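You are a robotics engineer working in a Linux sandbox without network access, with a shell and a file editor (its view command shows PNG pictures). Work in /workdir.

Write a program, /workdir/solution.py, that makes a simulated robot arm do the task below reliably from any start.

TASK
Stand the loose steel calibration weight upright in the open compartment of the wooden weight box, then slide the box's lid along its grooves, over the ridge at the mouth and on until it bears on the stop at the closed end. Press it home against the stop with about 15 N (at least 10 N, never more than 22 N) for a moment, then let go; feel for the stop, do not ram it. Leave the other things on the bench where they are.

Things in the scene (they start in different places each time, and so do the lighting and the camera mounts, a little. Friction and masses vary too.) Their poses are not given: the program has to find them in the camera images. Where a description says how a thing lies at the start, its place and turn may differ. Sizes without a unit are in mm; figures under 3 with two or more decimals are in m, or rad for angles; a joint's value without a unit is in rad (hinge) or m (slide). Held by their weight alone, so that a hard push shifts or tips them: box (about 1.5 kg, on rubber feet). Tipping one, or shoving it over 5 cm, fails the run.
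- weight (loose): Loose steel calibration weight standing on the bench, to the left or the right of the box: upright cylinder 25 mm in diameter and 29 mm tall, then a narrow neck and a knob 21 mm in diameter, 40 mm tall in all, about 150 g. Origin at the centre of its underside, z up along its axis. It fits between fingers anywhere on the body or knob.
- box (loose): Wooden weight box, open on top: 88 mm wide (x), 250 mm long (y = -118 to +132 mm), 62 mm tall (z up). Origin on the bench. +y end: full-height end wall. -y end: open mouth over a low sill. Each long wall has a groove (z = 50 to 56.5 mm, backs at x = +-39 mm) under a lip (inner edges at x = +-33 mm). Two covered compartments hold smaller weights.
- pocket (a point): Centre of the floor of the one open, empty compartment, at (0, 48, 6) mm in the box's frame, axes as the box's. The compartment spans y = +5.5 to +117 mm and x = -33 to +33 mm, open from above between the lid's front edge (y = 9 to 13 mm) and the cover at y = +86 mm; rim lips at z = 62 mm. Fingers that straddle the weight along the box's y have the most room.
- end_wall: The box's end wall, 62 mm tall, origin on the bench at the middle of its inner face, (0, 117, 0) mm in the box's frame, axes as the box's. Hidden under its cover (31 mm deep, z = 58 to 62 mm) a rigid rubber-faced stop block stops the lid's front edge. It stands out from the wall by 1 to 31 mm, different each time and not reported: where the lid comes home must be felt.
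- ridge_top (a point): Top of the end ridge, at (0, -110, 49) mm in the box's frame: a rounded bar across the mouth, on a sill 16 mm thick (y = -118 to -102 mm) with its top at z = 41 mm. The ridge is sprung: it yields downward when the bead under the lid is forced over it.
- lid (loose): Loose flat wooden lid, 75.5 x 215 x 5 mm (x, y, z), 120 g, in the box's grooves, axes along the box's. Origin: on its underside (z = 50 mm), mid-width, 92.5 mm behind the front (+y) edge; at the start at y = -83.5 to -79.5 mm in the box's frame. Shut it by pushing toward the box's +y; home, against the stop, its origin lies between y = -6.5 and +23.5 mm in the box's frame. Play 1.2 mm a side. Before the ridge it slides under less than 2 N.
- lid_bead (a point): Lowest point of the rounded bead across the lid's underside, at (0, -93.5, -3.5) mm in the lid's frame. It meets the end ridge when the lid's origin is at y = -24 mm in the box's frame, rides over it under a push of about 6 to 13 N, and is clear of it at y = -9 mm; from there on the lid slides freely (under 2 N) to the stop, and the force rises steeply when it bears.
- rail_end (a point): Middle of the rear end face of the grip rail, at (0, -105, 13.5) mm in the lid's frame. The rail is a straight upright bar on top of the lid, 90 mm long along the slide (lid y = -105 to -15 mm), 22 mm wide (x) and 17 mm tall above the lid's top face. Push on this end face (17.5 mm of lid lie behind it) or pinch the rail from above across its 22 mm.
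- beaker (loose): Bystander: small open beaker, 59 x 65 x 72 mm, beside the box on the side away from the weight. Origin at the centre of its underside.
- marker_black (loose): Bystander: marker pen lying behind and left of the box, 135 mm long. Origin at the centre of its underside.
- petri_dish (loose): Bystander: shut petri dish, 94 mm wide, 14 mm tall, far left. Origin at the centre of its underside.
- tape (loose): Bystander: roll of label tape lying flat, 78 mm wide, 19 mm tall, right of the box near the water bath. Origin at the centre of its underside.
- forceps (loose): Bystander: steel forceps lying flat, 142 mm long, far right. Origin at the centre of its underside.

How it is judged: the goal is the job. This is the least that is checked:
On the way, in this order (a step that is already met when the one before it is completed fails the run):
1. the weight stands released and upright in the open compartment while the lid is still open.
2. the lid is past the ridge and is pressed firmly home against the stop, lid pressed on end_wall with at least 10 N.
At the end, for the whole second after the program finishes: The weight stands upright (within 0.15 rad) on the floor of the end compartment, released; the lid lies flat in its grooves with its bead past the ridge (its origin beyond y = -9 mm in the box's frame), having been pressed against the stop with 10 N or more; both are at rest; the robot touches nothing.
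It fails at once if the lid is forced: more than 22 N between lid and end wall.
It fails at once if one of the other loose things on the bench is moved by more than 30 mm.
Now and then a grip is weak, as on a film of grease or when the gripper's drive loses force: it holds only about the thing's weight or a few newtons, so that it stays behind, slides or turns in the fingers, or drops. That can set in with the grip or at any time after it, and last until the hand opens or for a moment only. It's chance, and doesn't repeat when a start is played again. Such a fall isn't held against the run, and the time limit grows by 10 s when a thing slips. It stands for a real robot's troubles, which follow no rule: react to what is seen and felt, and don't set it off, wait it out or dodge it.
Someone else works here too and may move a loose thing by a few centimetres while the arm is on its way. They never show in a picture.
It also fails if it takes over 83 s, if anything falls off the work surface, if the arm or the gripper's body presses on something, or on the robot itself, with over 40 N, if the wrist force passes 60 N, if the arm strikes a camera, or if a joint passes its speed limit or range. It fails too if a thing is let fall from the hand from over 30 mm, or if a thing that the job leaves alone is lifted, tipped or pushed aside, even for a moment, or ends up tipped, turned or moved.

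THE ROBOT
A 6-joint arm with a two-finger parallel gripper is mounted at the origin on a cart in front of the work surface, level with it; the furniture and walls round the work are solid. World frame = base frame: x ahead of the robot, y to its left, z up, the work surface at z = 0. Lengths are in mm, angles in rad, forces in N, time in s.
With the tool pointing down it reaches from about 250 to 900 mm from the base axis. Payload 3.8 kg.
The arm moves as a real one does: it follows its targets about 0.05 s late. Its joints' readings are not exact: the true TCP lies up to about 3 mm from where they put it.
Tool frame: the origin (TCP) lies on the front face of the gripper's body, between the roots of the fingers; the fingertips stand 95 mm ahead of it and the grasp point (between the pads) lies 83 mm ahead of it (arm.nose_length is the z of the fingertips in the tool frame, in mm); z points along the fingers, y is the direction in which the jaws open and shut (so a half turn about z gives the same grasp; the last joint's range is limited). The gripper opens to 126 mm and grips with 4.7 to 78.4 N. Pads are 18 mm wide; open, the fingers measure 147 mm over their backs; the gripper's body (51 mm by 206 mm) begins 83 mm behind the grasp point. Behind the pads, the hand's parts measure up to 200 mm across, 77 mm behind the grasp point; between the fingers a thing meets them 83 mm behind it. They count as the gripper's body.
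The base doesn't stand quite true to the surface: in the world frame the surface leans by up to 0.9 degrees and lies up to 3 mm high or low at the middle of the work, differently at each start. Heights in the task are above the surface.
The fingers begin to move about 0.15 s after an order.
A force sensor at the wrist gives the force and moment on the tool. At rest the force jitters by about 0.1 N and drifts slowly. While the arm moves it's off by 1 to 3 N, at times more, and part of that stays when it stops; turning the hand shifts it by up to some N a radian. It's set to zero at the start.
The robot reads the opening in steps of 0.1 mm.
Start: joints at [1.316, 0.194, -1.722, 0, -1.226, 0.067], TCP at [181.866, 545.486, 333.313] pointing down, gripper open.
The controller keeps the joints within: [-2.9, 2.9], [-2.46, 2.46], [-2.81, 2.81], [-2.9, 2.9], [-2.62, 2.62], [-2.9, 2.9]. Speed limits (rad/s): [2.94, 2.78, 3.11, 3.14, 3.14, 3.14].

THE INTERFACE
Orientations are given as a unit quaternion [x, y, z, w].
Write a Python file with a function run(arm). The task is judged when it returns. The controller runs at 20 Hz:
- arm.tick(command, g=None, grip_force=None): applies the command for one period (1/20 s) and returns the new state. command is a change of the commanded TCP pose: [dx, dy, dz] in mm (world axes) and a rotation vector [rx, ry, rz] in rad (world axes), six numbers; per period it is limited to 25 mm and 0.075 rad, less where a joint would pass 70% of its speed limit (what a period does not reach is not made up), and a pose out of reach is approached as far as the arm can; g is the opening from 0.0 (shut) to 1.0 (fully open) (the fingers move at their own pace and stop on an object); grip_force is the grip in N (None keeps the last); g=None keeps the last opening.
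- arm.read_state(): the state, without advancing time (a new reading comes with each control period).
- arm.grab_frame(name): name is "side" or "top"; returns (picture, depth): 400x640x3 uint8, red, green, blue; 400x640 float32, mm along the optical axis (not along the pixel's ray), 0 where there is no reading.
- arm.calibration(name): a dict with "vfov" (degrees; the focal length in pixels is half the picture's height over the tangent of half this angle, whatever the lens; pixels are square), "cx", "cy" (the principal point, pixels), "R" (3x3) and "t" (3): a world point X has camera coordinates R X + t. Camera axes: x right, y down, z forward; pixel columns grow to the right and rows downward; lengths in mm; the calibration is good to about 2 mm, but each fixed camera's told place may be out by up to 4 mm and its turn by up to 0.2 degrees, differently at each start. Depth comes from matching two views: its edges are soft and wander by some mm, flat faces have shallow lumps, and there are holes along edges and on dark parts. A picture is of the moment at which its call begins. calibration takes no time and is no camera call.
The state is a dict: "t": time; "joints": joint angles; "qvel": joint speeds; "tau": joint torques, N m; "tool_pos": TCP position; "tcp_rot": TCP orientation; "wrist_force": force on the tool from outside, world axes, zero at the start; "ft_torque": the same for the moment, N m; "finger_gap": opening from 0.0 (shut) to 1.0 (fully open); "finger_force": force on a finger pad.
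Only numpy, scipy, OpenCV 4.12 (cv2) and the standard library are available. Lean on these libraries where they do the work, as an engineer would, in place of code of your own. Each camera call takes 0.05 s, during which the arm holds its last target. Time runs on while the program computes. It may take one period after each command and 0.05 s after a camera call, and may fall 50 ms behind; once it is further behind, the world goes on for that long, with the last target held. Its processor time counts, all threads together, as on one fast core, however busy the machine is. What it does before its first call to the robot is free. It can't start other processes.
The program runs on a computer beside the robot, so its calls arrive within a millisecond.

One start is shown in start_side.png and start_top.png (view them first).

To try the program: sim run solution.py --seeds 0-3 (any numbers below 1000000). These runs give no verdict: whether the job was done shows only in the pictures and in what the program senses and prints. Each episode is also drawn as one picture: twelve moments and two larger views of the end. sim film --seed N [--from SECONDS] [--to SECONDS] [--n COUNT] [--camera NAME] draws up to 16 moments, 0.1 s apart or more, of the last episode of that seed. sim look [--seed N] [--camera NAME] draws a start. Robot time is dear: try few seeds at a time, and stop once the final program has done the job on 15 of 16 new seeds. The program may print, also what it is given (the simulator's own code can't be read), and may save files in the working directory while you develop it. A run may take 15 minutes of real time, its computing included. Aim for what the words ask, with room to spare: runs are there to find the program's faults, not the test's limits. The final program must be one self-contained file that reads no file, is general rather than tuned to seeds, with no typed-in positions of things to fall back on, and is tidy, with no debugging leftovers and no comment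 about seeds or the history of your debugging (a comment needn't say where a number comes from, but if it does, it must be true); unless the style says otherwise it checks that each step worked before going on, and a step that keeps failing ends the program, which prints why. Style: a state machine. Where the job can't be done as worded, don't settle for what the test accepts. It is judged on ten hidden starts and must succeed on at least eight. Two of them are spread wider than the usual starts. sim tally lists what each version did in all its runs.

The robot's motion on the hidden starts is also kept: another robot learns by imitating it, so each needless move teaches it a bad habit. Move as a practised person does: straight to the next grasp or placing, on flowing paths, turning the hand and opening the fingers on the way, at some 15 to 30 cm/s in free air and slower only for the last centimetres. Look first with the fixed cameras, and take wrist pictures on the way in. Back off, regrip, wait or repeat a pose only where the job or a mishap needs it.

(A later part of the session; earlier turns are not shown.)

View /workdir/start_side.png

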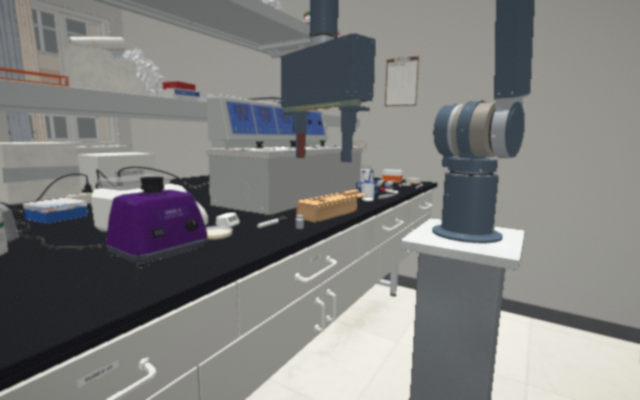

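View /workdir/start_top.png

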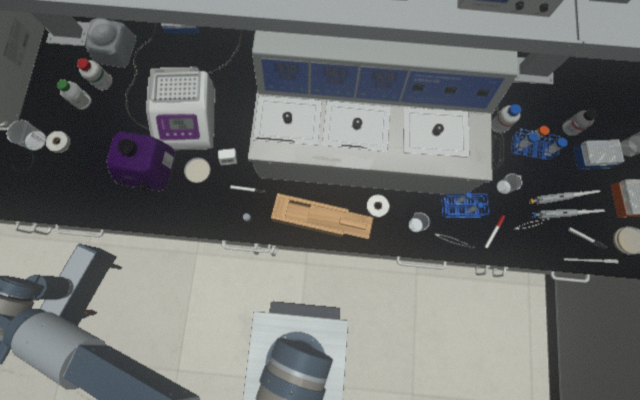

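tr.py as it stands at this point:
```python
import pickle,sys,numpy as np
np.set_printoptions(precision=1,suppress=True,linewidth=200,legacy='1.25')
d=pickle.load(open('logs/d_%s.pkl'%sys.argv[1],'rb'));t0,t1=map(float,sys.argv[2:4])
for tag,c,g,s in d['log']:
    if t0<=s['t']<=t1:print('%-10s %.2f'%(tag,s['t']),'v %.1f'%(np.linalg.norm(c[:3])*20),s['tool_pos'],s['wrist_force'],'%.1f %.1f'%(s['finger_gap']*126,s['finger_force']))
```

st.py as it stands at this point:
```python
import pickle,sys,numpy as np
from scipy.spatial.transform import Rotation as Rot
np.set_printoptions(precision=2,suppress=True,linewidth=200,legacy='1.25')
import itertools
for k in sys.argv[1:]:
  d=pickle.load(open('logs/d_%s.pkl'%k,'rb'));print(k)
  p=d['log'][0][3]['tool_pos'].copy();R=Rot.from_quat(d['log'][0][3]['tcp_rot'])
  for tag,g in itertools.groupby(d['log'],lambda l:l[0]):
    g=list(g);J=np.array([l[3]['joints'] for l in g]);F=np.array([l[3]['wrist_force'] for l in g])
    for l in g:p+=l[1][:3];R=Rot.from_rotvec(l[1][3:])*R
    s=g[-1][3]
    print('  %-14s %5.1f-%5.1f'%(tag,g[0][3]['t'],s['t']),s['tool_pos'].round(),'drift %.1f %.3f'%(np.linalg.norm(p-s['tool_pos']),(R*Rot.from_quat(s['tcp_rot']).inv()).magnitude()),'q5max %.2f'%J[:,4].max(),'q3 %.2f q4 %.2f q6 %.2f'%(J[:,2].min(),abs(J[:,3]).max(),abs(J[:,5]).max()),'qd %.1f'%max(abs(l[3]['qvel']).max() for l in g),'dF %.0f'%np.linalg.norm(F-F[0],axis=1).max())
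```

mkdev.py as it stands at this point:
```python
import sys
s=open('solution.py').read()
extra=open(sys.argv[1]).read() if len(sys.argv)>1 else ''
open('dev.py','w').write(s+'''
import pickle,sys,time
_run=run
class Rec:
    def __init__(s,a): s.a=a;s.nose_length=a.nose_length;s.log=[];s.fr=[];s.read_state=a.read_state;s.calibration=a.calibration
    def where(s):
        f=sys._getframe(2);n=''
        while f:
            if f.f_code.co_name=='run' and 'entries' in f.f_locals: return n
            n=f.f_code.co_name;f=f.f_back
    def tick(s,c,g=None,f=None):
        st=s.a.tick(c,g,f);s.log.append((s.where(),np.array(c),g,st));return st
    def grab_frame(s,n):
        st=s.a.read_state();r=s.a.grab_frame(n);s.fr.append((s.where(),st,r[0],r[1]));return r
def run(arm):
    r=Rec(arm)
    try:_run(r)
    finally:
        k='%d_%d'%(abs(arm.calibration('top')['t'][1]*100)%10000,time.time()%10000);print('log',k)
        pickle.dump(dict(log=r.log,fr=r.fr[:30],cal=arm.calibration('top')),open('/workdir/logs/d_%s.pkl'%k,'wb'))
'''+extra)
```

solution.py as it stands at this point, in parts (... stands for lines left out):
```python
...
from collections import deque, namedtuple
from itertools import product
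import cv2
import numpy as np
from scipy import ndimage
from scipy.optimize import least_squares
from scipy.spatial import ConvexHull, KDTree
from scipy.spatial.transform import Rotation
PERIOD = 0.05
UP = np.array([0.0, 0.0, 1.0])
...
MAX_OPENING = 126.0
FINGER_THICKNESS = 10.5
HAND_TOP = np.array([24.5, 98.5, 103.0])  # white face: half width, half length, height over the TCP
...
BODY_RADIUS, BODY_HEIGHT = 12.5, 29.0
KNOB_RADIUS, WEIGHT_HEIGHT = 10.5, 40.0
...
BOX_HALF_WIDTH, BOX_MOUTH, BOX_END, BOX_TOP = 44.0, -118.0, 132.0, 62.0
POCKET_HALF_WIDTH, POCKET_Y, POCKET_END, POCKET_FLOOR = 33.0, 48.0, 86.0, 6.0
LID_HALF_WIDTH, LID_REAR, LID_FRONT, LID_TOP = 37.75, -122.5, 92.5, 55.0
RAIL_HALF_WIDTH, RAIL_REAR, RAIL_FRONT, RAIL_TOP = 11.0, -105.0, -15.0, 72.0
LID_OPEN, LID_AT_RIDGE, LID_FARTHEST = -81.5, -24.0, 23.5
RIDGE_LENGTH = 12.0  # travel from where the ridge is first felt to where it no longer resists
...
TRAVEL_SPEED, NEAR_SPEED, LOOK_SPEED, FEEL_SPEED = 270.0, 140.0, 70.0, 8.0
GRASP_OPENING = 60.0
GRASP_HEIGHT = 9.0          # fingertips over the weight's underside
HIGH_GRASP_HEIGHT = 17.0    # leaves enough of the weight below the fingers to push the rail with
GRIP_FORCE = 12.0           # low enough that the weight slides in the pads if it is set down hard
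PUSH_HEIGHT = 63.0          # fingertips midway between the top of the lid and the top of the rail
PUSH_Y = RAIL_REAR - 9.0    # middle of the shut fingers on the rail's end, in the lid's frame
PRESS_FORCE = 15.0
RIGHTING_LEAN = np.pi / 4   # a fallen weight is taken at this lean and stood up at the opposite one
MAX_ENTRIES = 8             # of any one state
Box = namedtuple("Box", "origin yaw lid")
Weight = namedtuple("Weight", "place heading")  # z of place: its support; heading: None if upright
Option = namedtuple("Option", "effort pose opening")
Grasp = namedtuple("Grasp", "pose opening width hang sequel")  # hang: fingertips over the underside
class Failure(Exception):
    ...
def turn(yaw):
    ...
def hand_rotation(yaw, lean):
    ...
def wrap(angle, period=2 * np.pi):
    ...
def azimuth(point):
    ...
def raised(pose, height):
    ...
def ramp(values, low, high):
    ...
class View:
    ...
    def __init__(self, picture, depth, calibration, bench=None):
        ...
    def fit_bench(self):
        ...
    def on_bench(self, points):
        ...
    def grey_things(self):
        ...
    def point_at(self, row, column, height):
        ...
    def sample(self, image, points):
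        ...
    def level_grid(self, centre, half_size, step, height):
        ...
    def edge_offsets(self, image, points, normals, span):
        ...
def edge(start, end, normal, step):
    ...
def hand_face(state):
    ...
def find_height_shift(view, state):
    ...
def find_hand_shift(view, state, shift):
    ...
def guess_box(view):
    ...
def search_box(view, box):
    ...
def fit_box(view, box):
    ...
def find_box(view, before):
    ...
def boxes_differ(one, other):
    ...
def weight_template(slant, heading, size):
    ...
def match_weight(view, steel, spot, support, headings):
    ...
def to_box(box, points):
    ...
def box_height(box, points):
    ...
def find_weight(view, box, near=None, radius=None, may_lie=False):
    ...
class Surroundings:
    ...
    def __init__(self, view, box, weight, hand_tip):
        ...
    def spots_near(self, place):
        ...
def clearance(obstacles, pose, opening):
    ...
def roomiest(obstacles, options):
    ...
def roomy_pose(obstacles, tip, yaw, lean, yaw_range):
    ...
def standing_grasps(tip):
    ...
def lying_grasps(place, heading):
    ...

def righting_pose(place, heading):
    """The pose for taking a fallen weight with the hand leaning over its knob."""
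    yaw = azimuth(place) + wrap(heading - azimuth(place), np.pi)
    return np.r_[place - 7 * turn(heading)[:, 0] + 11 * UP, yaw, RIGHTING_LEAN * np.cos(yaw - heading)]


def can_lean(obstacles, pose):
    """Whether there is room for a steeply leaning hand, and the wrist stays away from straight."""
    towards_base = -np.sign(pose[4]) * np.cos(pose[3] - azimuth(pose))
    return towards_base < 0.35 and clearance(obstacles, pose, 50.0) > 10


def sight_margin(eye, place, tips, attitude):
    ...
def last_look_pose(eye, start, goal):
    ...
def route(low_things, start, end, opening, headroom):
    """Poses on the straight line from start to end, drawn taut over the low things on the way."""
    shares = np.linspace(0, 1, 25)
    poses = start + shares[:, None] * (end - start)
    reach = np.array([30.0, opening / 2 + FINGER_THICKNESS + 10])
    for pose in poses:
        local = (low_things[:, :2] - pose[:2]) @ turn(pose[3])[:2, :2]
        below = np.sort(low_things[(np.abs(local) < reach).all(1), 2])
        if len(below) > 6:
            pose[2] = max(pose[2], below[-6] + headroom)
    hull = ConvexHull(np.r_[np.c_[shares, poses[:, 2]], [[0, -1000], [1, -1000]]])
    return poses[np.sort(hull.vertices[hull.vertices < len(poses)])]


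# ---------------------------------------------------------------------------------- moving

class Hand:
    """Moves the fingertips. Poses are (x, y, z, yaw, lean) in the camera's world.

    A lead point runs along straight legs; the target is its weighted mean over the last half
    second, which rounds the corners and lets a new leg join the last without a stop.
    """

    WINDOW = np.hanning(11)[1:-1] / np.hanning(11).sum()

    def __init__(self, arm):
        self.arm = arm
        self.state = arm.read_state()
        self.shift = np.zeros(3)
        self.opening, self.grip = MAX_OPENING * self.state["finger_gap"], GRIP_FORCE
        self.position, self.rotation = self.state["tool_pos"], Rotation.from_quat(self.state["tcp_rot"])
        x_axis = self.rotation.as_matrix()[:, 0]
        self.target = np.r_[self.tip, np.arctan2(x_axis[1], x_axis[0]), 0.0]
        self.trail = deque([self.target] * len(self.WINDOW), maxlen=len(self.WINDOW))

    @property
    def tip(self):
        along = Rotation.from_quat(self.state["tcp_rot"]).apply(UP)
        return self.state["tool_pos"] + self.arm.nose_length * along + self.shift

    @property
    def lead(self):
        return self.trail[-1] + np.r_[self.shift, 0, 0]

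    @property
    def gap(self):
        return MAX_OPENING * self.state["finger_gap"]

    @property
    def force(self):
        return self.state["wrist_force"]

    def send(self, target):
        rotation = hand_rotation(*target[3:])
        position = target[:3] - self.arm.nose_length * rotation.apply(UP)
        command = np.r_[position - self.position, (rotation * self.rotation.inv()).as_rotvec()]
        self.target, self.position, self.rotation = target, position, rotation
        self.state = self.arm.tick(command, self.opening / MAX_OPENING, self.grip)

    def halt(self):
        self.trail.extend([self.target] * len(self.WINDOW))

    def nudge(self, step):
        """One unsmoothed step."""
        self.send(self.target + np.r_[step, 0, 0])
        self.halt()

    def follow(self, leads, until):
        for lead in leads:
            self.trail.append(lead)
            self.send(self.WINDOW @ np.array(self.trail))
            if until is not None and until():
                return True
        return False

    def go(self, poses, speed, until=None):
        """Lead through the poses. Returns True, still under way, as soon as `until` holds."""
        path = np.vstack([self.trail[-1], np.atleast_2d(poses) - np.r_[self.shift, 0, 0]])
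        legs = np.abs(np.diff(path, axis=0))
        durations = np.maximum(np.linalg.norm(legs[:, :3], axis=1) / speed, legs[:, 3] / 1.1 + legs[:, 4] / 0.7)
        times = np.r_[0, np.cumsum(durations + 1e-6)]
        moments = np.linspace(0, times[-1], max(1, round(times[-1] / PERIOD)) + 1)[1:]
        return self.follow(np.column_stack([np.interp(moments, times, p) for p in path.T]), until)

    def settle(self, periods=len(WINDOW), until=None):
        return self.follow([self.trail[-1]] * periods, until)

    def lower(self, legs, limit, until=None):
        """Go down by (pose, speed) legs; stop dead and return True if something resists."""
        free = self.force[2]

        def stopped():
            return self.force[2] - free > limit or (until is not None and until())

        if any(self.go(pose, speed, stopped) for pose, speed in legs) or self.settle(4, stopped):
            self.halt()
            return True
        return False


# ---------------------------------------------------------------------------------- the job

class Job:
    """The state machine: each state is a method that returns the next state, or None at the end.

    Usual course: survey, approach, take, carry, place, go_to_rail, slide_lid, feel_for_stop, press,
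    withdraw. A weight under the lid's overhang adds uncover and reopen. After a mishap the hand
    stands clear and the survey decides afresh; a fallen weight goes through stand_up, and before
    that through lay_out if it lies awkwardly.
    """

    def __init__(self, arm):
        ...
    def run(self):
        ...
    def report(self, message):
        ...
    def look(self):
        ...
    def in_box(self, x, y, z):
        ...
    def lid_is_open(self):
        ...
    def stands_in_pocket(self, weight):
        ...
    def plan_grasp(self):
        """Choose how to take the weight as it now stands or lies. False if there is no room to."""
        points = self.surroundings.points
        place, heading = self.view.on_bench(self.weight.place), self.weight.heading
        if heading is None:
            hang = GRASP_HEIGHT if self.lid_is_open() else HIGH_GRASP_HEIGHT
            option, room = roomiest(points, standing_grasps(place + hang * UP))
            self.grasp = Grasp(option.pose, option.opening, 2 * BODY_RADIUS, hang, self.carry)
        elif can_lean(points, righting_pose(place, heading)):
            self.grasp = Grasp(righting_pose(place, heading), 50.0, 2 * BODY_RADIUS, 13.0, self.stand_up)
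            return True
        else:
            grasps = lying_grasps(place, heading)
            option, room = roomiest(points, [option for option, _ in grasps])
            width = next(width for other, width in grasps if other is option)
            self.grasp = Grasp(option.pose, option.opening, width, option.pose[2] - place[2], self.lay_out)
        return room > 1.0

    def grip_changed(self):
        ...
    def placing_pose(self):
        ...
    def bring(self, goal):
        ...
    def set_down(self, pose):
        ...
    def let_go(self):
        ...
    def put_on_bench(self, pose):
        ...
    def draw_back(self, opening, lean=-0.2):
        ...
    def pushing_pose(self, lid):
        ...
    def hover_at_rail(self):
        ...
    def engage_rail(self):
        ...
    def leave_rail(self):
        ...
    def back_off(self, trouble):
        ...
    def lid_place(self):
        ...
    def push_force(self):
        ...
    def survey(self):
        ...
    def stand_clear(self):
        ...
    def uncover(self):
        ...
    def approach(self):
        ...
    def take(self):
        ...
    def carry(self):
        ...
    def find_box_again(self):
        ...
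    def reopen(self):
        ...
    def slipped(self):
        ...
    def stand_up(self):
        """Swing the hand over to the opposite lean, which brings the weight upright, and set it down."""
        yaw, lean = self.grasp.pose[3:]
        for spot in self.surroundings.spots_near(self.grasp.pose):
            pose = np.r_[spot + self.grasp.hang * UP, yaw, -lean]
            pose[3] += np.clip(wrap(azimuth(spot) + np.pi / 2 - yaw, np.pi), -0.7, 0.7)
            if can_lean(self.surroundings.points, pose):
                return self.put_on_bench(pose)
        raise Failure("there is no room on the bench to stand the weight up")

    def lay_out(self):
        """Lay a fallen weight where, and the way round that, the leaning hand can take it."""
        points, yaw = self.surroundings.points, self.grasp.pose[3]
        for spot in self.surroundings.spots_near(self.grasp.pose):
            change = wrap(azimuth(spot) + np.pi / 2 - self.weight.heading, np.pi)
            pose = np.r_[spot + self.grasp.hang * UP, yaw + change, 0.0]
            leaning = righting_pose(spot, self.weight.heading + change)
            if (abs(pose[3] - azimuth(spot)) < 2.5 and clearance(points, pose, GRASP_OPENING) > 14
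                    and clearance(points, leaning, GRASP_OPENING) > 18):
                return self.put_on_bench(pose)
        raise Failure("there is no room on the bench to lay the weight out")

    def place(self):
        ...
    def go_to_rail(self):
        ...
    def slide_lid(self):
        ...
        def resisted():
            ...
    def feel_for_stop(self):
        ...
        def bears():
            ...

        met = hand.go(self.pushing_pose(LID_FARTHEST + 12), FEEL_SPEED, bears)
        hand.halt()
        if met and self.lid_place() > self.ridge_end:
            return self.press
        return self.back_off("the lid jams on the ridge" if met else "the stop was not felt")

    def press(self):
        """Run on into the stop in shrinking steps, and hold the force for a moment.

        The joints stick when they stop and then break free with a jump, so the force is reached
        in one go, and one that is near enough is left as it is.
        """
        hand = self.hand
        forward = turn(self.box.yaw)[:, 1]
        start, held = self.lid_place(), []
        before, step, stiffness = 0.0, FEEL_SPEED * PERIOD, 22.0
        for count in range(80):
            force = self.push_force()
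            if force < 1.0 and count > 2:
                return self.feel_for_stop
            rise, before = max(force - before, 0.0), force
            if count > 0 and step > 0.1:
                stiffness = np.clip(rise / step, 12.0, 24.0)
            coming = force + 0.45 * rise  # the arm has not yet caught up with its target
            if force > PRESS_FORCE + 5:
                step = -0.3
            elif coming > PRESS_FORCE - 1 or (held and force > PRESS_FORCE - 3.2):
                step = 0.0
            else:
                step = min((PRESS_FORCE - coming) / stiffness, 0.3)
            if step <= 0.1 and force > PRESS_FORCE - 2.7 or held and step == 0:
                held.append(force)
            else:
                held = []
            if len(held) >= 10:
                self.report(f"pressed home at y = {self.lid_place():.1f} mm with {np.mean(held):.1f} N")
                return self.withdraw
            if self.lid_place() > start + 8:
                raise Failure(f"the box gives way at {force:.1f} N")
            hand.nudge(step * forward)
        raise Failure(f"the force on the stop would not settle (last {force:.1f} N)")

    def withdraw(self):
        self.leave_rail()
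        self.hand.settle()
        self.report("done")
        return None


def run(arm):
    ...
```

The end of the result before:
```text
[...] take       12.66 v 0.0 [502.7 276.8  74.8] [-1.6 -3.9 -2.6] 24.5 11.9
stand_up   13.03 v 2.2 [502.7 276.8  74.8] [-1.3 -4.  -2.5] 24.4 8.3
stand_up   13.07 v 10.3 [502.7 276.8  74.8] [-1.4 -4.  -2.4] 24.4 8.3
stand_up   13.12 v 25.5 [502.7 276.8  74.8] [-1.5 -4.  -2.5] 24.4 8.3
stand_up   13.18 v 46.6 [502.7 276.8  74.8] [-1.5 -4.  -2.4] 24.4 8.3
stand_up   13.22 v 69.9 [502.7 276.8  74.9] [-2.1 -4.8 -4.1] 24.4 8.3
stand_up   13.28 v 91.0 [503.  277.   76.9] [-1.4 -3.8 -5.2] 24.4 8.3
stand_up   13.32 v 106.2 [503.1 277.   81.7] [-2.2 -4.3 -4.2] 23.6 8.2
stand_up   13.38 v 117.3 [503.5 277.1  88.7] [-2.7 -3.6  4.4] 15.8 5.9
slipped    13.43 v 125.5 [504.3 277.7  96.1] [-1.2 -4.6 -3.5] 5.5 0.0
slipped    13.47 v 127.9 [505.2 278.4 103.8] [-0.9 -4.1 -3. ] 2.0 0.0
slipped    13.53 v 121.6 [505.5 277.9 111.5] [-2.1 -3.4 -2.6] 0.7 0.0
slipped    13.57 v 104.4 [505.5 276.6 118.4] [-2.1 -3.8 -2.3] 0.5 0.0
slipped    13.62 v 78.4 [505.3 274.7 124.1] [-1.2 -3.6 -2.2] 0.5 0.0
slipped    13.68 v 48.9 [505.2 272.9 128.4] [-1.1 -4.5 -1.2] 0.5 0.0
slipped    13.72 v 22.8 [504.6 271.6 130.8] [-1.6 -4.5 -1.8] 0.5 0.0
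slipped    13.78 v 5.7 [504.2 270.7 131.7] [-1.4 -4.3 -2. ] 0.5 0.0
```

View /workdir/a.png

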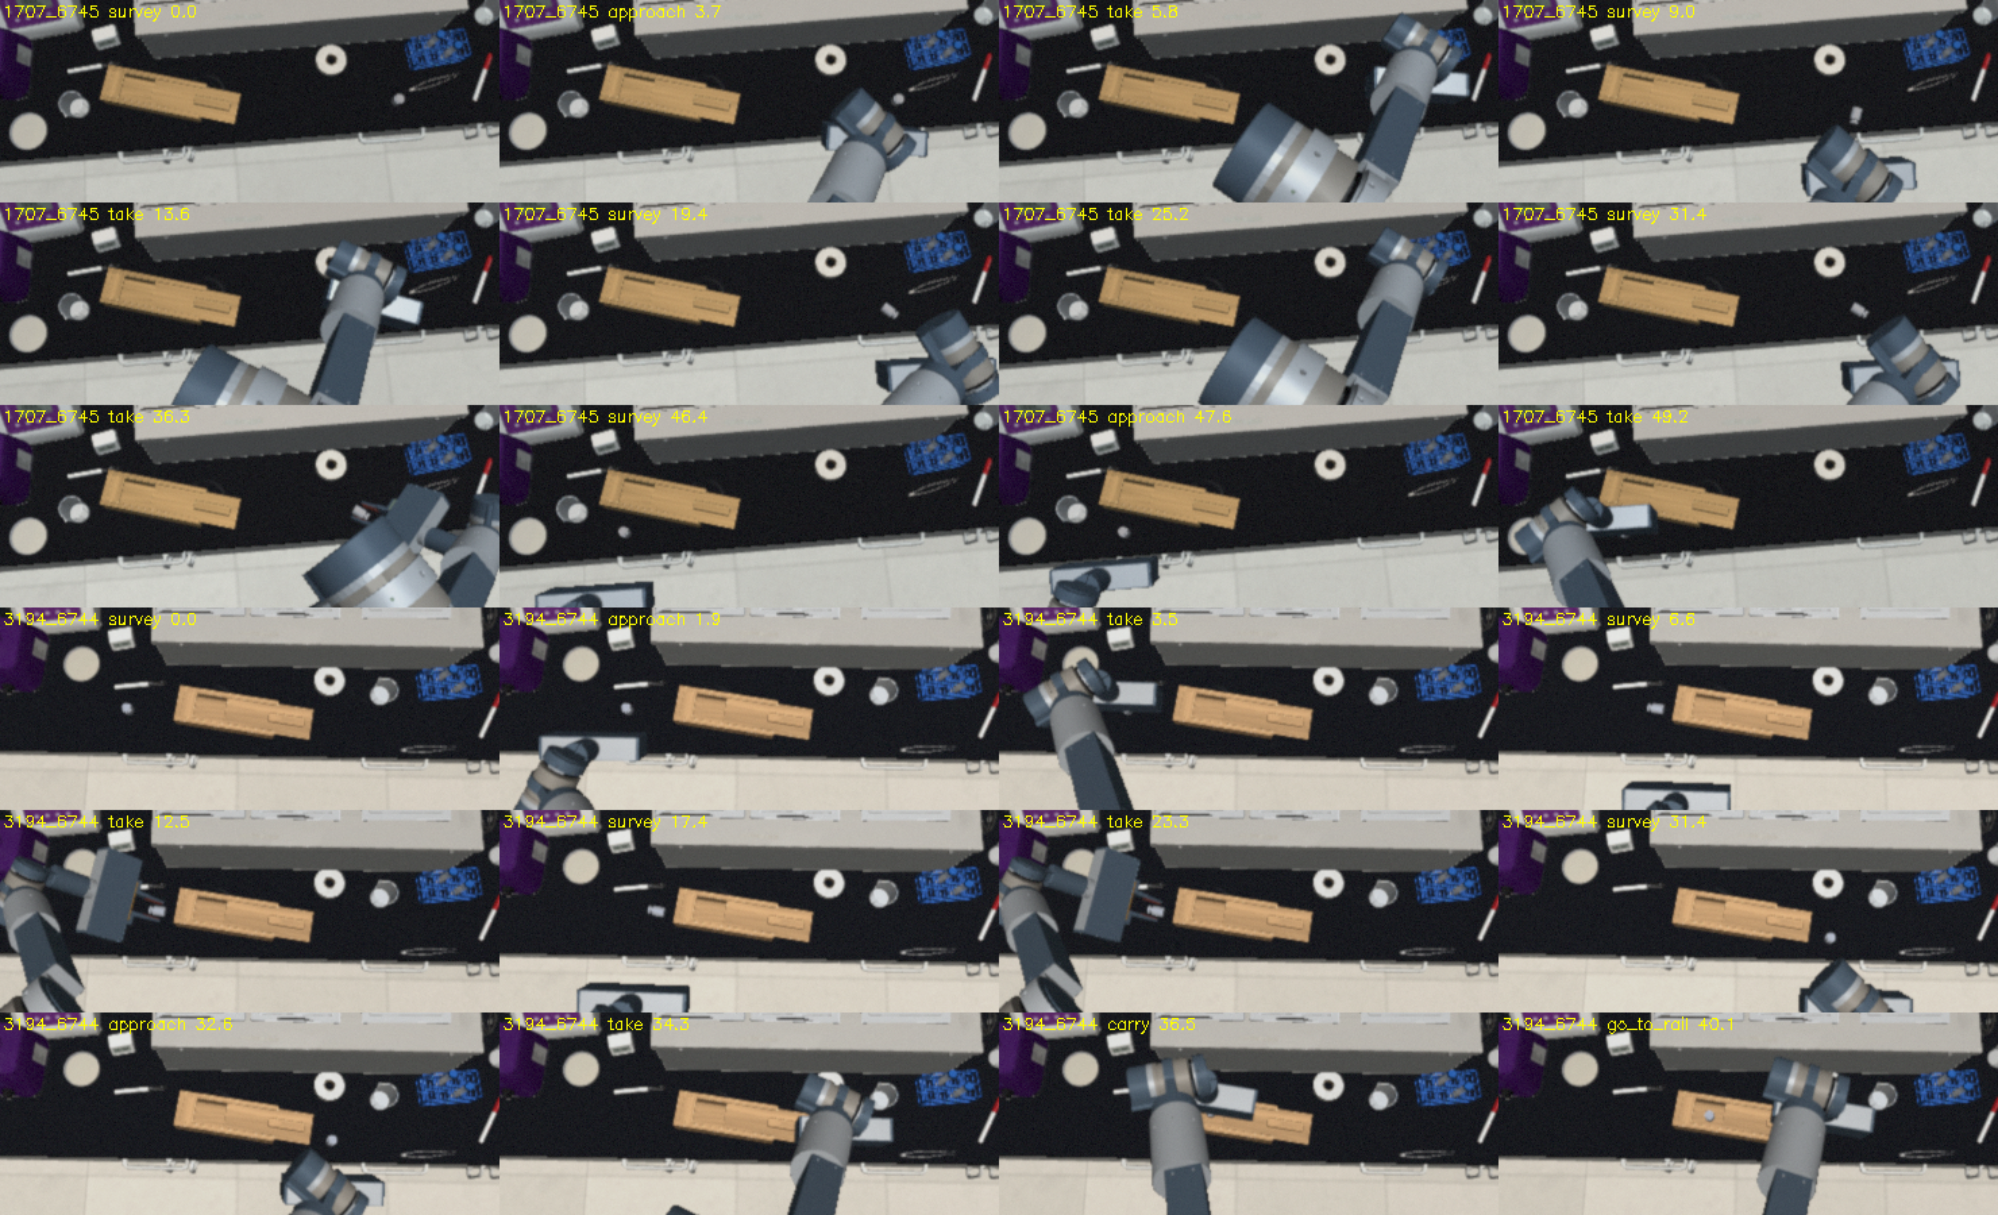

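```bash
cd /workdir; python3 - <<'E'
s=open('solution.py').read()
def rep(a,b):
    global s
    assert s.count(a)==1,(a,s.count(a))
    s=s.replace(a,b)
def between(a,b,new):
    global s
    i=s.index(a);j=s.index(b,i)
    s=s[:i]+new+s[j:]
between("    def press(self):","    def withdraw",'''    def press(self):
        """Run on into the stop in shrinking steps.

        The joints stick once they stop and then break free with a jump in force, so the force is
        reached in one go, and one that is near enough is left as it is.
        """
        hand = self.hand
        forward = turn(self.box.yaw)[:, 1]
        start, before, step = self.lid_place(), 0.0, FEEL_SPEED * PERIOD
        for count in range(80):
            force = self.push_force()
            rise, before = max(force - before, 0.0), force
            if force < 1.0 and count > 2:
                return self.feel_for_stop
            if force > PRESS_FORCE - 1.5 or (force > PRESS_FORCE - 2.7 and step < 0.1):
                return self.hold
            if self.lid_place() > start + 8:
                raise Failure(f"the box gives way at {force:.1f} N")
            coming = force + 0.35 * rise  # the arm has not yet caught up with its target
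            stuck = force > 8 and rise < 1.0
            step = 0.07 if stuck else np.clip((PRESS_FORCE - coming) / 12, 0.0, FEEL_SPEED * PERIOD)
            hand.nudge(step * forward)
        raise Failure(f"the force on the stop would not build up (last {force:.1f} N)")

    def hold(self):
        """Keep the force on for a moment, and check that it stays."""
        hand = self.hand
        hand.settle(1)
        hand.nudge(-0.2 * turn(self.box.yaw)[:, 1])  # too little to move the joints; forestalls a jump
        forces = []
        for _ in range(8):
            hand.settle(1)
            forces.append(self.push_force())
        if min(forces) < PRESS_FORCE - 3.5:
            return self.press
        self.report(f"lid pressed home at y = {self.lid_place():.1f} mm with {np.mean(forces):.1f} N")
        return self.withdraw

''')
rep("feel_for_stop, press,\n    withdraw.","feel_for_stop, press,\n    hold, withdraw.")
between("        for spot in self.surroundings.spots_near(self.grasp.pose):\n            pose = np.r_[spot + self.grasp.hang * UP, yaw, -lean]","        raise Failure(\"there is no room on the bench to stand",'''        for spot, skew in product(self.surroundings.spots_near(self.grasp.pose), (0.0, -0.33, 0.33)):
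            change = wrap(azimuth(spot) + np.pi / 2 + skew - yaw, np.pi)
            pose = np.r_[spot + self.grasp.hang * UP, yaw + change, -lean]
            if abs(pose[3] - azimuth(spot)) < 1.7 and can_lean(self.surroundings.points, pose, 10):
                return self.put_on_bench(pose)
''')
between("        for spot in self.surroundings.spots_near(self.grasp.pose):\n            change = wrap(azimuth(spot) + np.pi / 2 - self.weight","        raise Failure(\"there is no room on the bench to lay",'''        spots = self.surroundings.spots_near(self.grasp.pose)
        for room, spot, skew in product((28, 16), spots, (0.0, -0.2, 0.2)):
            change = wrap(azimuth(spot) + np.pi / 2 + skew - self.weight.heading, np.pi)
            pose = np.r_[spot + self.grasp.hang * UP, yaw + change, 0.0]
            if (abs(pose[3] - azimuth(spot)) < 2.5 and clearance(points, pose, GRASP_OPENING) > 14
                    and can_lean(points, righting_pose(spot, self.weight.heading + change), room)):
                return self.put_on_bench(pose)
''')
rep("def can_lean(obstacles, pose):","def can_lean(obstacles, pose, room):")
rep("clearance(obstacles, pose, 50.0) > 10","clearance(obstacles, pose, 50.0) > room")
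rep("can_lean(points, righting_pose(place, heading))","can_lean(points, righting_pose(place, heading), 10)")
open('solution.py','w').write(s)
E
python3 mkdev.py; sim run dev.py --seeds 30-39 | grep -v drawn | tee out.txt; cat > pr.py <<'E'
import pickle,re,numpy as np
for k in re.findall(r'log (\S+)',open('out.txt').read()):
    L=pickle.load(open('logs/d_%s.pkl'%k,'rb'))['log'];i=[i for i,l in enumerate(L) if l[0] in('press','hold')]
    if i:print(k,' '.join('%.2f:%.1f'%(np.linalg.norm(l[1][:3]),2*l[3]['finger_force']) for l in L[i[0]-2:i[-1]+1]))
E
python3 pr.py
```

```text
seed 30: ran (20.38 s, 0.08 s of it while the program computed)
  peaks (forces smoothed over 0.04 s; joint_speed as a share of its limit): {'wrist_N': 14.71, 'joint_speed': 0.27}
  printed:
      9.4 s  weight set down, +1.7 mm from the expected height
     18.1 s  lid pressed home at y = 14.7 mm with 14.3 N
     19.1 s  done
    log 89_6824
seed 31: ran (18.12 s, 0.23 s of it while the program computed)
  peaks (forces smoothed over 0.04 s; joint_speed as a share of its limit): {'wrist_N': 21.73, 'joint_speed': 0.28}; upsets: ['weight was moved 18 mm at 3.1 s']
  printed:
      3.5 s  the weight has been moved by 19 mm
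      9.3 s  weight set down, +1.0 mm from the expected height
     15.9 s  lid pressed home at y = -3.9 mm with 14.4 N
     16.8 s  done
    log 1319_6822
seed 32: ran (22.71 s, 0.41 s of it while the program computed)
  peaks (forces smoothed over 0.04 s; joint_speed as a share of its limit): {'wrist_N': 15.59, 'joint_speed': 0.29}
  printed:
      4.7 s  the weight has slipped from the fingers (opening 0.5 mm)
     13.3 s  weight set down, +2.6 mm from the expected height
     20.5 s  lid pressed home at y = 0.8 mm with 13.7 N
     21.4 s  done
    log 2166_6835
seed 33: ran (25.69 s, 0.44 s of it while the program computed)
  peaks (forces smoothed over 0.04 s; joint_speed as a share of its limit): {'wrist_N': 18.18, 'joint_speed': 0.3}; upsets: ['weight was moved 18 mm at 1.4 s']
  printed:
      1.9 s  the weight has been moved by 17 mm
      4.8 s  the weight has slipped from the fingers (opening 0.5 mm)
     13.7 s  weight set down, +1.3 mm from the expected height
     23.4 s  lid pressed home at y = 18.0 mm with 13.1 N
     24.4 s  done
    log 3834_6842
seed 34: ran (20.8 s)
  peaks (forces smoothed over 0.04 s; joint_speed as a share of its limit): {'wrist_N': 15.55, 'joint_speed': 0.38}
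  printed:
     10.2 s  weight set down, +2.7 mm from the expected height
     18.6 s  lid pressed home at y = 10.5 mm with 15.1 N
     19.5 s  done
    log 339_6837
seed 35: ran (20.2 s, 0.05 s of it while the program computed)
  peaks (forces smoothed over 0.04 s; joint_speed as a share of its limit): {'wrist_N': 26.52, 'joint_speed': 0.36}; upsets: ['weight was moved 22 mm at 3.3 s']
  printed:
      4.3 s  the weight has been moved by 22 mm
     10.6 s  weight set down, +6.4 mm from the expected height
     17.9 s  lid pressed home at y = 3.3 mm with 14.5 N
     18.9 s  done
    log 1927_6841
seed 36: ran (24.04 s, 0.49 s of it while the program computed)
  peaks (forces smoothed over 0.04 s; joint_speed as a share of its limit): {'wrist_N': 18.3, 'joint_speed': 0.28}
  printed:
      4.5 s  the weight has slipped from the fingers (opening 0.5 mm)
     12.5 s  weight set down, +1.3 mm from the expected height
     21.8 s  lid pressed home at y = 18.3 mm with 15.0 N
     22.7 s  done
    log 2713_6858
seed 37: ran (22.41 s, 0.06 s of it while the program computed)
  peaks (forces smoothed over 0.04 s; joint_speed as a share of its limit): {'wrist_N': 14.93, 'joint_speed': 0.34}
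  printed:
     10.7 s  weight set down, +0.5 mm from the expected height
     20.2 s  lid pressed home at y = 19.7 mm with 14.2 N
     21.1 s  done
    log 3049_6852
seed 38: ran (18.55 s)
  peaks (forces smoothed over 0.04 s; joint_speed as a share of its limit): {'wrist_N': 16.02, 'joint_speed': 0.21}; upsets: ['weight was moved 34 mm at 1.0 s']
  printed:
      1.7 s  the weight has been moved by 33 mm
      6.9 s  weight set down, +2.6 mm from the expected height
     16.2 s  lid pressed home at y = 15.6 mm with 12.6 N
     17.2 s  done
    log 2621_6855
seed 39: ran (18.55 s, 0.05 s of it while the program computed)
  peaks (forces smoothed over 0.04 s; joint_speed as a share of its limit): {'wrist_N': 18.79, 'joint_speed': 0.32}
  printed:
      9.7 s  weight set down, +2.4 mm from the expected height
     16.3 s  lid pressed home at y = -3.2 mm with 14.4 N
     17.2 s  done
    log 635_6856
10 run
89_6824 0.40:0.2 0.40:5.5 0.40:9.8 0.33:12.9 0.10:14.7 0.00:14.5 0.20:14.4 0.00:14.4 0.00:14.4 0.00:14.4 0.00:14.4 0.00:14.3 0.00:14.3 0.00:14.3 0.00:14.3
1319_6822 0.40:0.4 0.40:6.3 0.40:10.6 0.25:14.1 0.00:14.8 0.20:14.6 0.00:14.6 0.00:14.6 0.00:14.6 0.00:14.6 0.00:14.6 0.00:14.5 0.00:14.5 0.00:14.5
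2166_6835 0.40:0.6 0.40:5.7 0.40:6.3 0.40:8.7 0.40:10.9 0.27:12.8 0.14:13.9 0.00:14.2 0.20:14.1 0.00:14.1 0.00:14.0 0.00:14.0 0.00:14.0 0.00:14.0 0.00:14.0 0.00:13.9 0.00:13.9
3834_6842 0.40:1.5 0.40:9.8 0.16:9.1 0.07:9.8 0.07:9.8 0.07:10.0 0.07:10.5 0.07:11.3 0.07:12.1 0.07:12.9 0.00:13.4 0.20:13.3 0.00:13.3 0.00:13.3 0.00:13.3 0.00:13.3 0.00:13.2 0.00:13.2 0.00:13.2 0.00:13.2
339_6837 0.40:0.5 0.40:6.7 0.40:12.3 0.11:15.5 0.00:15.6 0.20:15.6 0.00:15.5 0.00:15.5 0.00:15.5 0.00:15.5 0.00:15.5 0.00:15.4 0.00:15.4 0.00:15.4
1927_6841 0.40:0.8 0.40:5.4 0.40:9.9 0.32:13.1 0.10:14.8 0.00:14.8 0.20:14.8 0.00:14.8 0.00:14.7 0.00:14.7 0.00:14.7 0.00:14.7 0.00:14.7 0.00:14.7 0.00:14.6
2713_6858 0.40:0.3 0.40:6.5 0.40:13.0 0.00:15.5 0.00:15.4 0.20:15.4 0.00:15.4 0.00:15.3 0.00:15.3 0.00:15.3 0.00:15.3 0.00:15.2 0.00:15.2 0.00:15.2
3049_6852 0.40:0.2 0.40:4.5 0.40:12.4 0.04:15.2 0.00:15.0 0.20:15.0 0.00:14.9 0.00:14.9 0.00:14.9 0.00:14.9 0.00:14.9 0.00:14.8 0.00:14.8 0.00:14.8
2621_6855 0.40:1.5 0.40:7.0 0.40:11.4 0.19:9.8 0.07:10.7 0.07:10.8 0.07:10.8 0.07:11.0 0.07:11.3 0.07:11.6 0.07:11.9 0.07:12.2 0.07:12.6 0.07:12.9 0.00:13.1 0.20:13.1 0.00:13.1 0.00:13.0 0.00:13.0 0.00:13.0 0.00:13.0 0.00:13.0 0.00:13.0 0.00:13.0
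635_6856 0.40:0.6 0.40:5.5 0.40:12.4 0.06:15.2 0.00:15.0 0.20:14.9 0.00:14.9 0.00:14.9 0.00:14.9 0.00:14.9 0.00:14.8 0.00:14.8 0.00:14.8 0.00:14.8
```

```bash
cd /workdir; for k in 2166_6835 3834_6842 2713_6858; do python3 tr.py $k 3.2 4.7; echo; done; python3 st.py 1319_6822 1927_6841 | awk '{print $1,$2,$3,$NF}'; python3 - <<'E'
import pickle,re,glob,numpy as np
for fn in sorted(glob.glob('logs/d_*'),key=lambda f:f[-8:]):
    L=pickle.load(open(fn,'rb'))['log'];f=[l[3]['finger_force'] for l in L if l[0] in('carry',) and l[3]['finger_gap']*126>23]
    if f:print(fn[7:-4],round(min(f),1),round(max(f),1),end=' | ')
E
```

```text
take       3.22 v 57.4 [549.  371.  116.1] [-2.4  2.1 -0.4] 59.9 0.0
take       3.27 v 47.9 [548.8 370.9 112.8] [-2.7  1.9 -0.9] 59.9 0.0
take       3.32 v 38.4 [548.7 370.8 110.1] [-2.4  2.3 -0.5] 59.9 0.0
take       3.37 v 28.8 [548.7 370.9 108.1] [-1.9  2.5 -0.4] 59.9 0.0
take       3.42 v 19.2 [548.7 370.9 106.7] [-2.1  2.1 -0.3] 59.9 0.0
take       3.47 v 10.5 [548.8 370.9 105.8] [-2.2  1.9  0.1] 59.9 0.0
take       3.52 v 4.2 [548.8 371.  105.4] [-1.9  2.   0. ] 59.9 0.0
take       3.57 v 0.9 [548.8 371.  105.3] [-2.1  2.   0.1] 55.2 0.0
take       3.62 v 0.0 [548.9 371.  105.3] [-1.9  2.   0.1] 46.2 0.0
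take       3.72 v 0.0 [548.9 371.  105.3] [-1.3  2.1 -0.1] 24.7 0.1
take       3.77 v 0.0 [548.9 371.1 105.3] [-2.1  1.7 -0.2] 24.4 12.0
take       3.82 v 0.0 [548.9 371.1 105.3] [-1.9  1.6  0.2] 24.4 12.0
carry      3.87 v 2.2 [548.9 371.1 105.3] [-1.9  1.7 -0.1] 24.4 12.0
carry      3.92 v 10.2 [548.9 371.1 105.3] [-1.9  1.7 -0.1] 24.4 12.0
carry      3.97 v 25.3 [548.9 371.1 105.3] [-1.9  1.7 -0. ] 24.4 12.0
carry      4.02 v 46.2 [548.9 371.1 105.3] [-1.9  1.7 -0.2] 24.4 12.0
carry      4.07 v 69.3 [548.8 371.1 105.3] [-1.   2.4 -2.1] 24.4 12.0
carry      4.12 v 90.2 [548.  370.4 106.9] [-1.7  2.  -1.8] 24.4 12.0
carry      4.17 v 105.3 [547.  369.7 110.5] [-2.   2.1 -2.1] 24.4 12.0
carry      4.22 v 112.2 [546.4 369.2 115.9] [-2.   2.1 -1.3] 24.2 12.0
carry      4.27 v 112.6 [546.  368.9 122.5] [-3.2  3.7  1.8] 22.6 10.6
slipped    4.32 v 114.1 [545.8 368.7 129.6] [-2.4  1.7 -1.9] 20.0 12.0
slipped    4.37 v 119.3 [546.1 368.9 137.2] [-2.5  1.8  0.8] 11.9 0.0
slipped    4.42 v 120.8 [547.  367.9 144.3] [-1.4  3.2  1.6] 4.2 0.0
slipped    4.47 v 110.5 [547.4 364.5 149.7] [-1.3  2.7  1. ] 1.4 0.0
slipped    4.52 v 86.6 [546.9 359.  152.6] [-2.1  2.   0.4] 0.5 0.0
slipped    4.57 v 54.3 [546.  353.2 153.6] [-2.1  1.7 -0.5] 0.5 0.0
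slipped    4.62 v 23.7 [545.  348.4 153.3] [-2.3  1.3 -0.3] 0.5 0.0
slipped    4.67 v 5.1 [544.5 345.7 152.6] [-2.4  1.4 -0. ] 0.5 0.0

take       3.21 v 57.4 [543.3 377.  109.8] [ 1.4 -0.3  0.1] 59.9 0.0
take       3.26 v 47.9 [543.1 376.9 106.4] [ 1.9 -0.2 -0.4] 59.9 0.0
take       3.31 v 38.4 [543.  376.8 103.7] [ 2.1 -0.  -0.5] 59.9 0.0
take       3.36 v 28.8 [543.  376.8 101.7] [ 1.7  0.1 -0.2] 59.9 0.0
take       3.41 v 19.2 [543.  376.9 100.3] [ 1.6 -0.   0.2] 59.9 0.0
take       3.46 v 10.5 [543.1 376.9  99.4] [ 1.7  0.  -0.1] 59.9 0.0
take       3.51 v 4.2 [543.1 376.9  99. ] [ 1.8 -0.2 -0.2] 59.9 0.0
take       3.56 v 0.9 [543.1 377.   98.9] [ 1.6  0.1 -0.2] 55.2 0.0
take       3.61 v 0.0 [543.2 377.   98.9] [ 1.6 -0.   0. ] 46.2 0.0
take       3.71 v 0.0 [543.2 377.1  98.9] [ 1.2  6.  -1.2] 24.7 1.6
take       3.76 v 0.0 [543.2 377.   98.9] [ 1.8 -0.2  0.3] 24.4 12.0
take       3.81 v 0.0 [543.2 377.   98.9] [ 1.7 -0.1  0.3] 24.4 12.0
carry      3.86 v 2.2 [543.2 377.   98.9] [ 1.6 -0.3  0.2] 24.4 12.0
carry      3.91 v 10.1 [543.2 377.   98.9] [ 1.7 -0.2  0.3] 24.4 12.0
carry      3.96 v 25.0 [543.2 377.   98.8] [ 1.7 -0.1  0.3] 24.4 12.0
carry      4.01 v 45.6 [543.2 377.   98.9] [ 1.7 -0.1  0.2] 24.4 12.0
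carry      4.06 v 68.5 [543.1 377.   98.9] [ 2.5  0.5 -2.6] 24.4 12.0
carry      4.11 v 89.1 [542.4 376.4 100.5] [ 2.  -0.2 -2.2] 24.4 12.0
carry      4.16 v 104.0 [541.5 375.7 104.1] [ 1.6 -0.1 -2.1] 24.4 10.0
carry      4.21 v 110.8 [540.9 375.3 109.5] [ 1.7  0.2 -2.3] 24.3 9.8
carry      4.26 v 111.0 [540.6 375.  116.1] [ 1.9 -0.1 -1.2] 23.8 9.7
carry      4.31 v 115.8 [540.6 375.  123.3] [ 2.2  0.3 -1. ] 20.1 9.7
slipped    4.36 v 133.7 [540.9 375.1 131. ] [ 1.1 -1.1  1.8] 16.4 0.5
slipped    4.41 v 153.2 [541.  373.3 137.8] [1.3 1.8 0.9] 5.7 0.0
slipped    4.46 v 157.9 [540.1 368.  142.7] [2.1 1.4 1.2] 2.0 0.0
slipped    4.51 v 140.1 [538.2 360.  145.6] [2.  1.  1.5] 0.7 0.0
slipped    4.56 v 103.0 [535.9 351.1 146.9] [ 1.1 -1.1  1.2] 0.5 0.0
slipped    4.61 v 59.0 [534.  343.6 147.3] [ 0.6 -1.3  1.3] 0.5 0.0
slipped    4.66 v 23.7 [533.  338.8 147.3] [ 1.5 -1.2  0.4] 0.5 0.0

take       3.20 v 10.5 [461.5 423.2 104.9] [-3.   1.1 -0.4] 59.9 0.0
take       3.25 v 4.2 [461.6 423.2 104.5] [-2.8  1.2 -0.4] 59.9 0.0
take       3.30 v 0.9 [461.6 423.2 104.4] [-2.9  1.1 -0.1] 55.2 0.0
take       3.35 v 0.0 [461.6 423.2 104.4] [-2.9  1.2 -0. ] 46.2 0.0
take       3.45 v 0.0 [461.6 423.2 104.4] [-3.   0.2  0.2] 24.7 0.1
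take       3.50 v 0.0 [461.6 423.2 104.4] [-2.8  1.   0.3] 24.4 12.0
take       3.55 v 0.0 [461.6 423.2 104.3] [-2.6  1.1  0.6] 24.4 12.0
carry      3.60 v 2.2 [461.6 423.2 104.4] [-2.7  1.1  0.6] 24.4 12.0
carry      3.65 v 10.0 [461.6 423.2 104.3] [-2.7  1.1  0.4] 24.5 8.4
carry      3.70 v 24.9 [461.6 423.2 104.3] [-2.7  1.3  0.5] 24.5 6.2
carry      3.75 v 45.4 [461.6 423.2 104.3] [-2.6  1.2  0.4] 24.5 5.9
carry      3.80 v 68.1 [461.5 423.1 104.5] [-2.5  1.7 -1.7] 24.5 5.9
carry      3.85 v 88.6 [460.8 422.4 106.2] [-2.1  1.2 -1.4] 24.5 5.9
carry      3.90 v 103.5 [460.  421.6 109.9] [-3.1  1.  -1.2] 24.5 5.9
carry      3.95 v 110.9 [459.5 421.  115.3] [-2.3  1.  -0.9] 24.4 5.9
carry      4.00 v 113.3 [459.1 420.6 121.7] [-3.   0.2 -0.3] 23.7 5.7
carry      4.05 v 120.6 [458.8 420.4 128.6] [-3.2  1.2 -0.9] 20.3 5.5
slipped    4.10 v 138.7 [459.  420.3 136. ] [-3.7  2.1  0.3] 13.9 0.0
slipped    4.15 v 156.1 [460.4 419.  143.7] [-2.4  2.8  0.4] 4.9 0.0
slipped    4.20 v 158.4 [462.1 414.8 150.1] [-2.6  2.1  1. ] 1.6 0.0
slipped    4.25 v 138.9 [463.3 407.6 154.6] [-2.7  1.4  0.7] 0.6 0.0
slipped    4.30 v 101.4 [463.9 399.4 157.2] [-3.1  0.7  1. ] 0.5 0.0
slipped    4.35 v 57.9 [464.2 392.3 158.3] [-3.2  0.4  0.4] 0.5 0.0
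slipped    4.40 v 23.3 [464.4 387.5 158.6] [-2.3  0.1  0.2] 0.5 0.0
slipped    4.45 v 5.0 [464.7 385.4 158.3] [-2.1  0.4 -0.3] 0.5 0.0
slipped    4.50 v 0.0 [465.  385.2 158.4] [-2.1  1.4  0.3] 0.5 0.0
stand_clear 4.55 v 2.8 [464.9 385.1 158.3] [-2.8  1.2 -0.6] 0.5 0.0
stand_clear 4.60 v 12.7 [465.  385.1 158.3] [-2.8  1.3 -0.2] 0.5 0.0
stand_clear 4.65 v 31.6 [464.7 384.9 158.4] [-2.1  1.2 -0.2] 0.5 0.0
stand_clear 4.70 v 57.7 [464.1 384.3 158.3] [-2.   1.5 -0.6] 0.5 0.0

1319_6822   1319_6822
approach 0.2- 3.5 5
take 3.7- 5.8 2
carry 5.8- 7.5 4
place 7.6- 10.2 24
go_to_rail 10.2- 11.5 3
slide_lid 11.6- 13.9 15
feel_for_stop 13.9- 15.3 15
press 15.3- 15.4 3
hold 15.4- 15.9 1
withdraw 15.9- 16.8 16
1927_6841   1927_6841
approach 0.1- 4.3 5
take 4.5- 6.2 4
carry 6.2- 9.3 2
place 9.4- 11.5 28
go_to_rail 11.6- 12.8 2
slide_lid 12.9- 15.2 16
feel_for_stop 15.3- 17.3 15
press 17.4- 17.4 5
hold 17.5- 17.9 0
withdraw 18.0- 18.9 15
2116_4975 14.0 14.0 | 3600_4976 14.0 14.0 | 473_4986 14.0 14.0 | 618_4988 14.0 14.0 | 3600_5237 14.0 14.0 | 972_5240 14.0 14.0 | 1206_5242 14.0 14.0 | 2223_5259 14.0 14.0 | 2747_5259 14.0 14.0 | 1653_5261 14.0 14.0 | 1789_5262 14.0 14.0 | 778_5272 14.0 14.0 | 1679_5272 14.0 14.0 | 2820_5273 14.0 14.0 | 673_6221 0.0 14.0 | 1523_6222 0.0 14.0 | 1360_6222 0.0 14.0 | 2170_6225 0.0 14.0 | 1491_6232 0.0 14.0 | 3928_6233 0.0 14.0 | 3272_6234 0.0 14.0 | 208_6545 12.0 12.0 | 1523_6576 0.0 12.0 | 673_6581 0.0 12.0 | 3928_6593 0.0 12.0 | 1491_6614 0.0 12.0 | 3272_6615 0.0 12.0 | 408_6691 0.0 12.0 | 1128_6691 0.0 12.0 | 738_6697 0.0 12.0 | 1559_6699 0.0 12.0 | 642_6738 0.0 12.0 | 3194_6744 0.0 12.0 | 1707_6745 0.0 12.0 | 1319_6822 12.0 12.0 | 89_6824 12.0 12.0 | 2166_6835 12.0 12.0 | 339_6837 12.0 12.0 | 1927_6841 11.4 12.0 | 3834_6842 9.7 12.0 | 3049_6852 12.0 12.0 | 2621_6855 12.0 12.0 | 635_6856 12.0 12.0 | 2713_6858 5.7 12.0 |
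```

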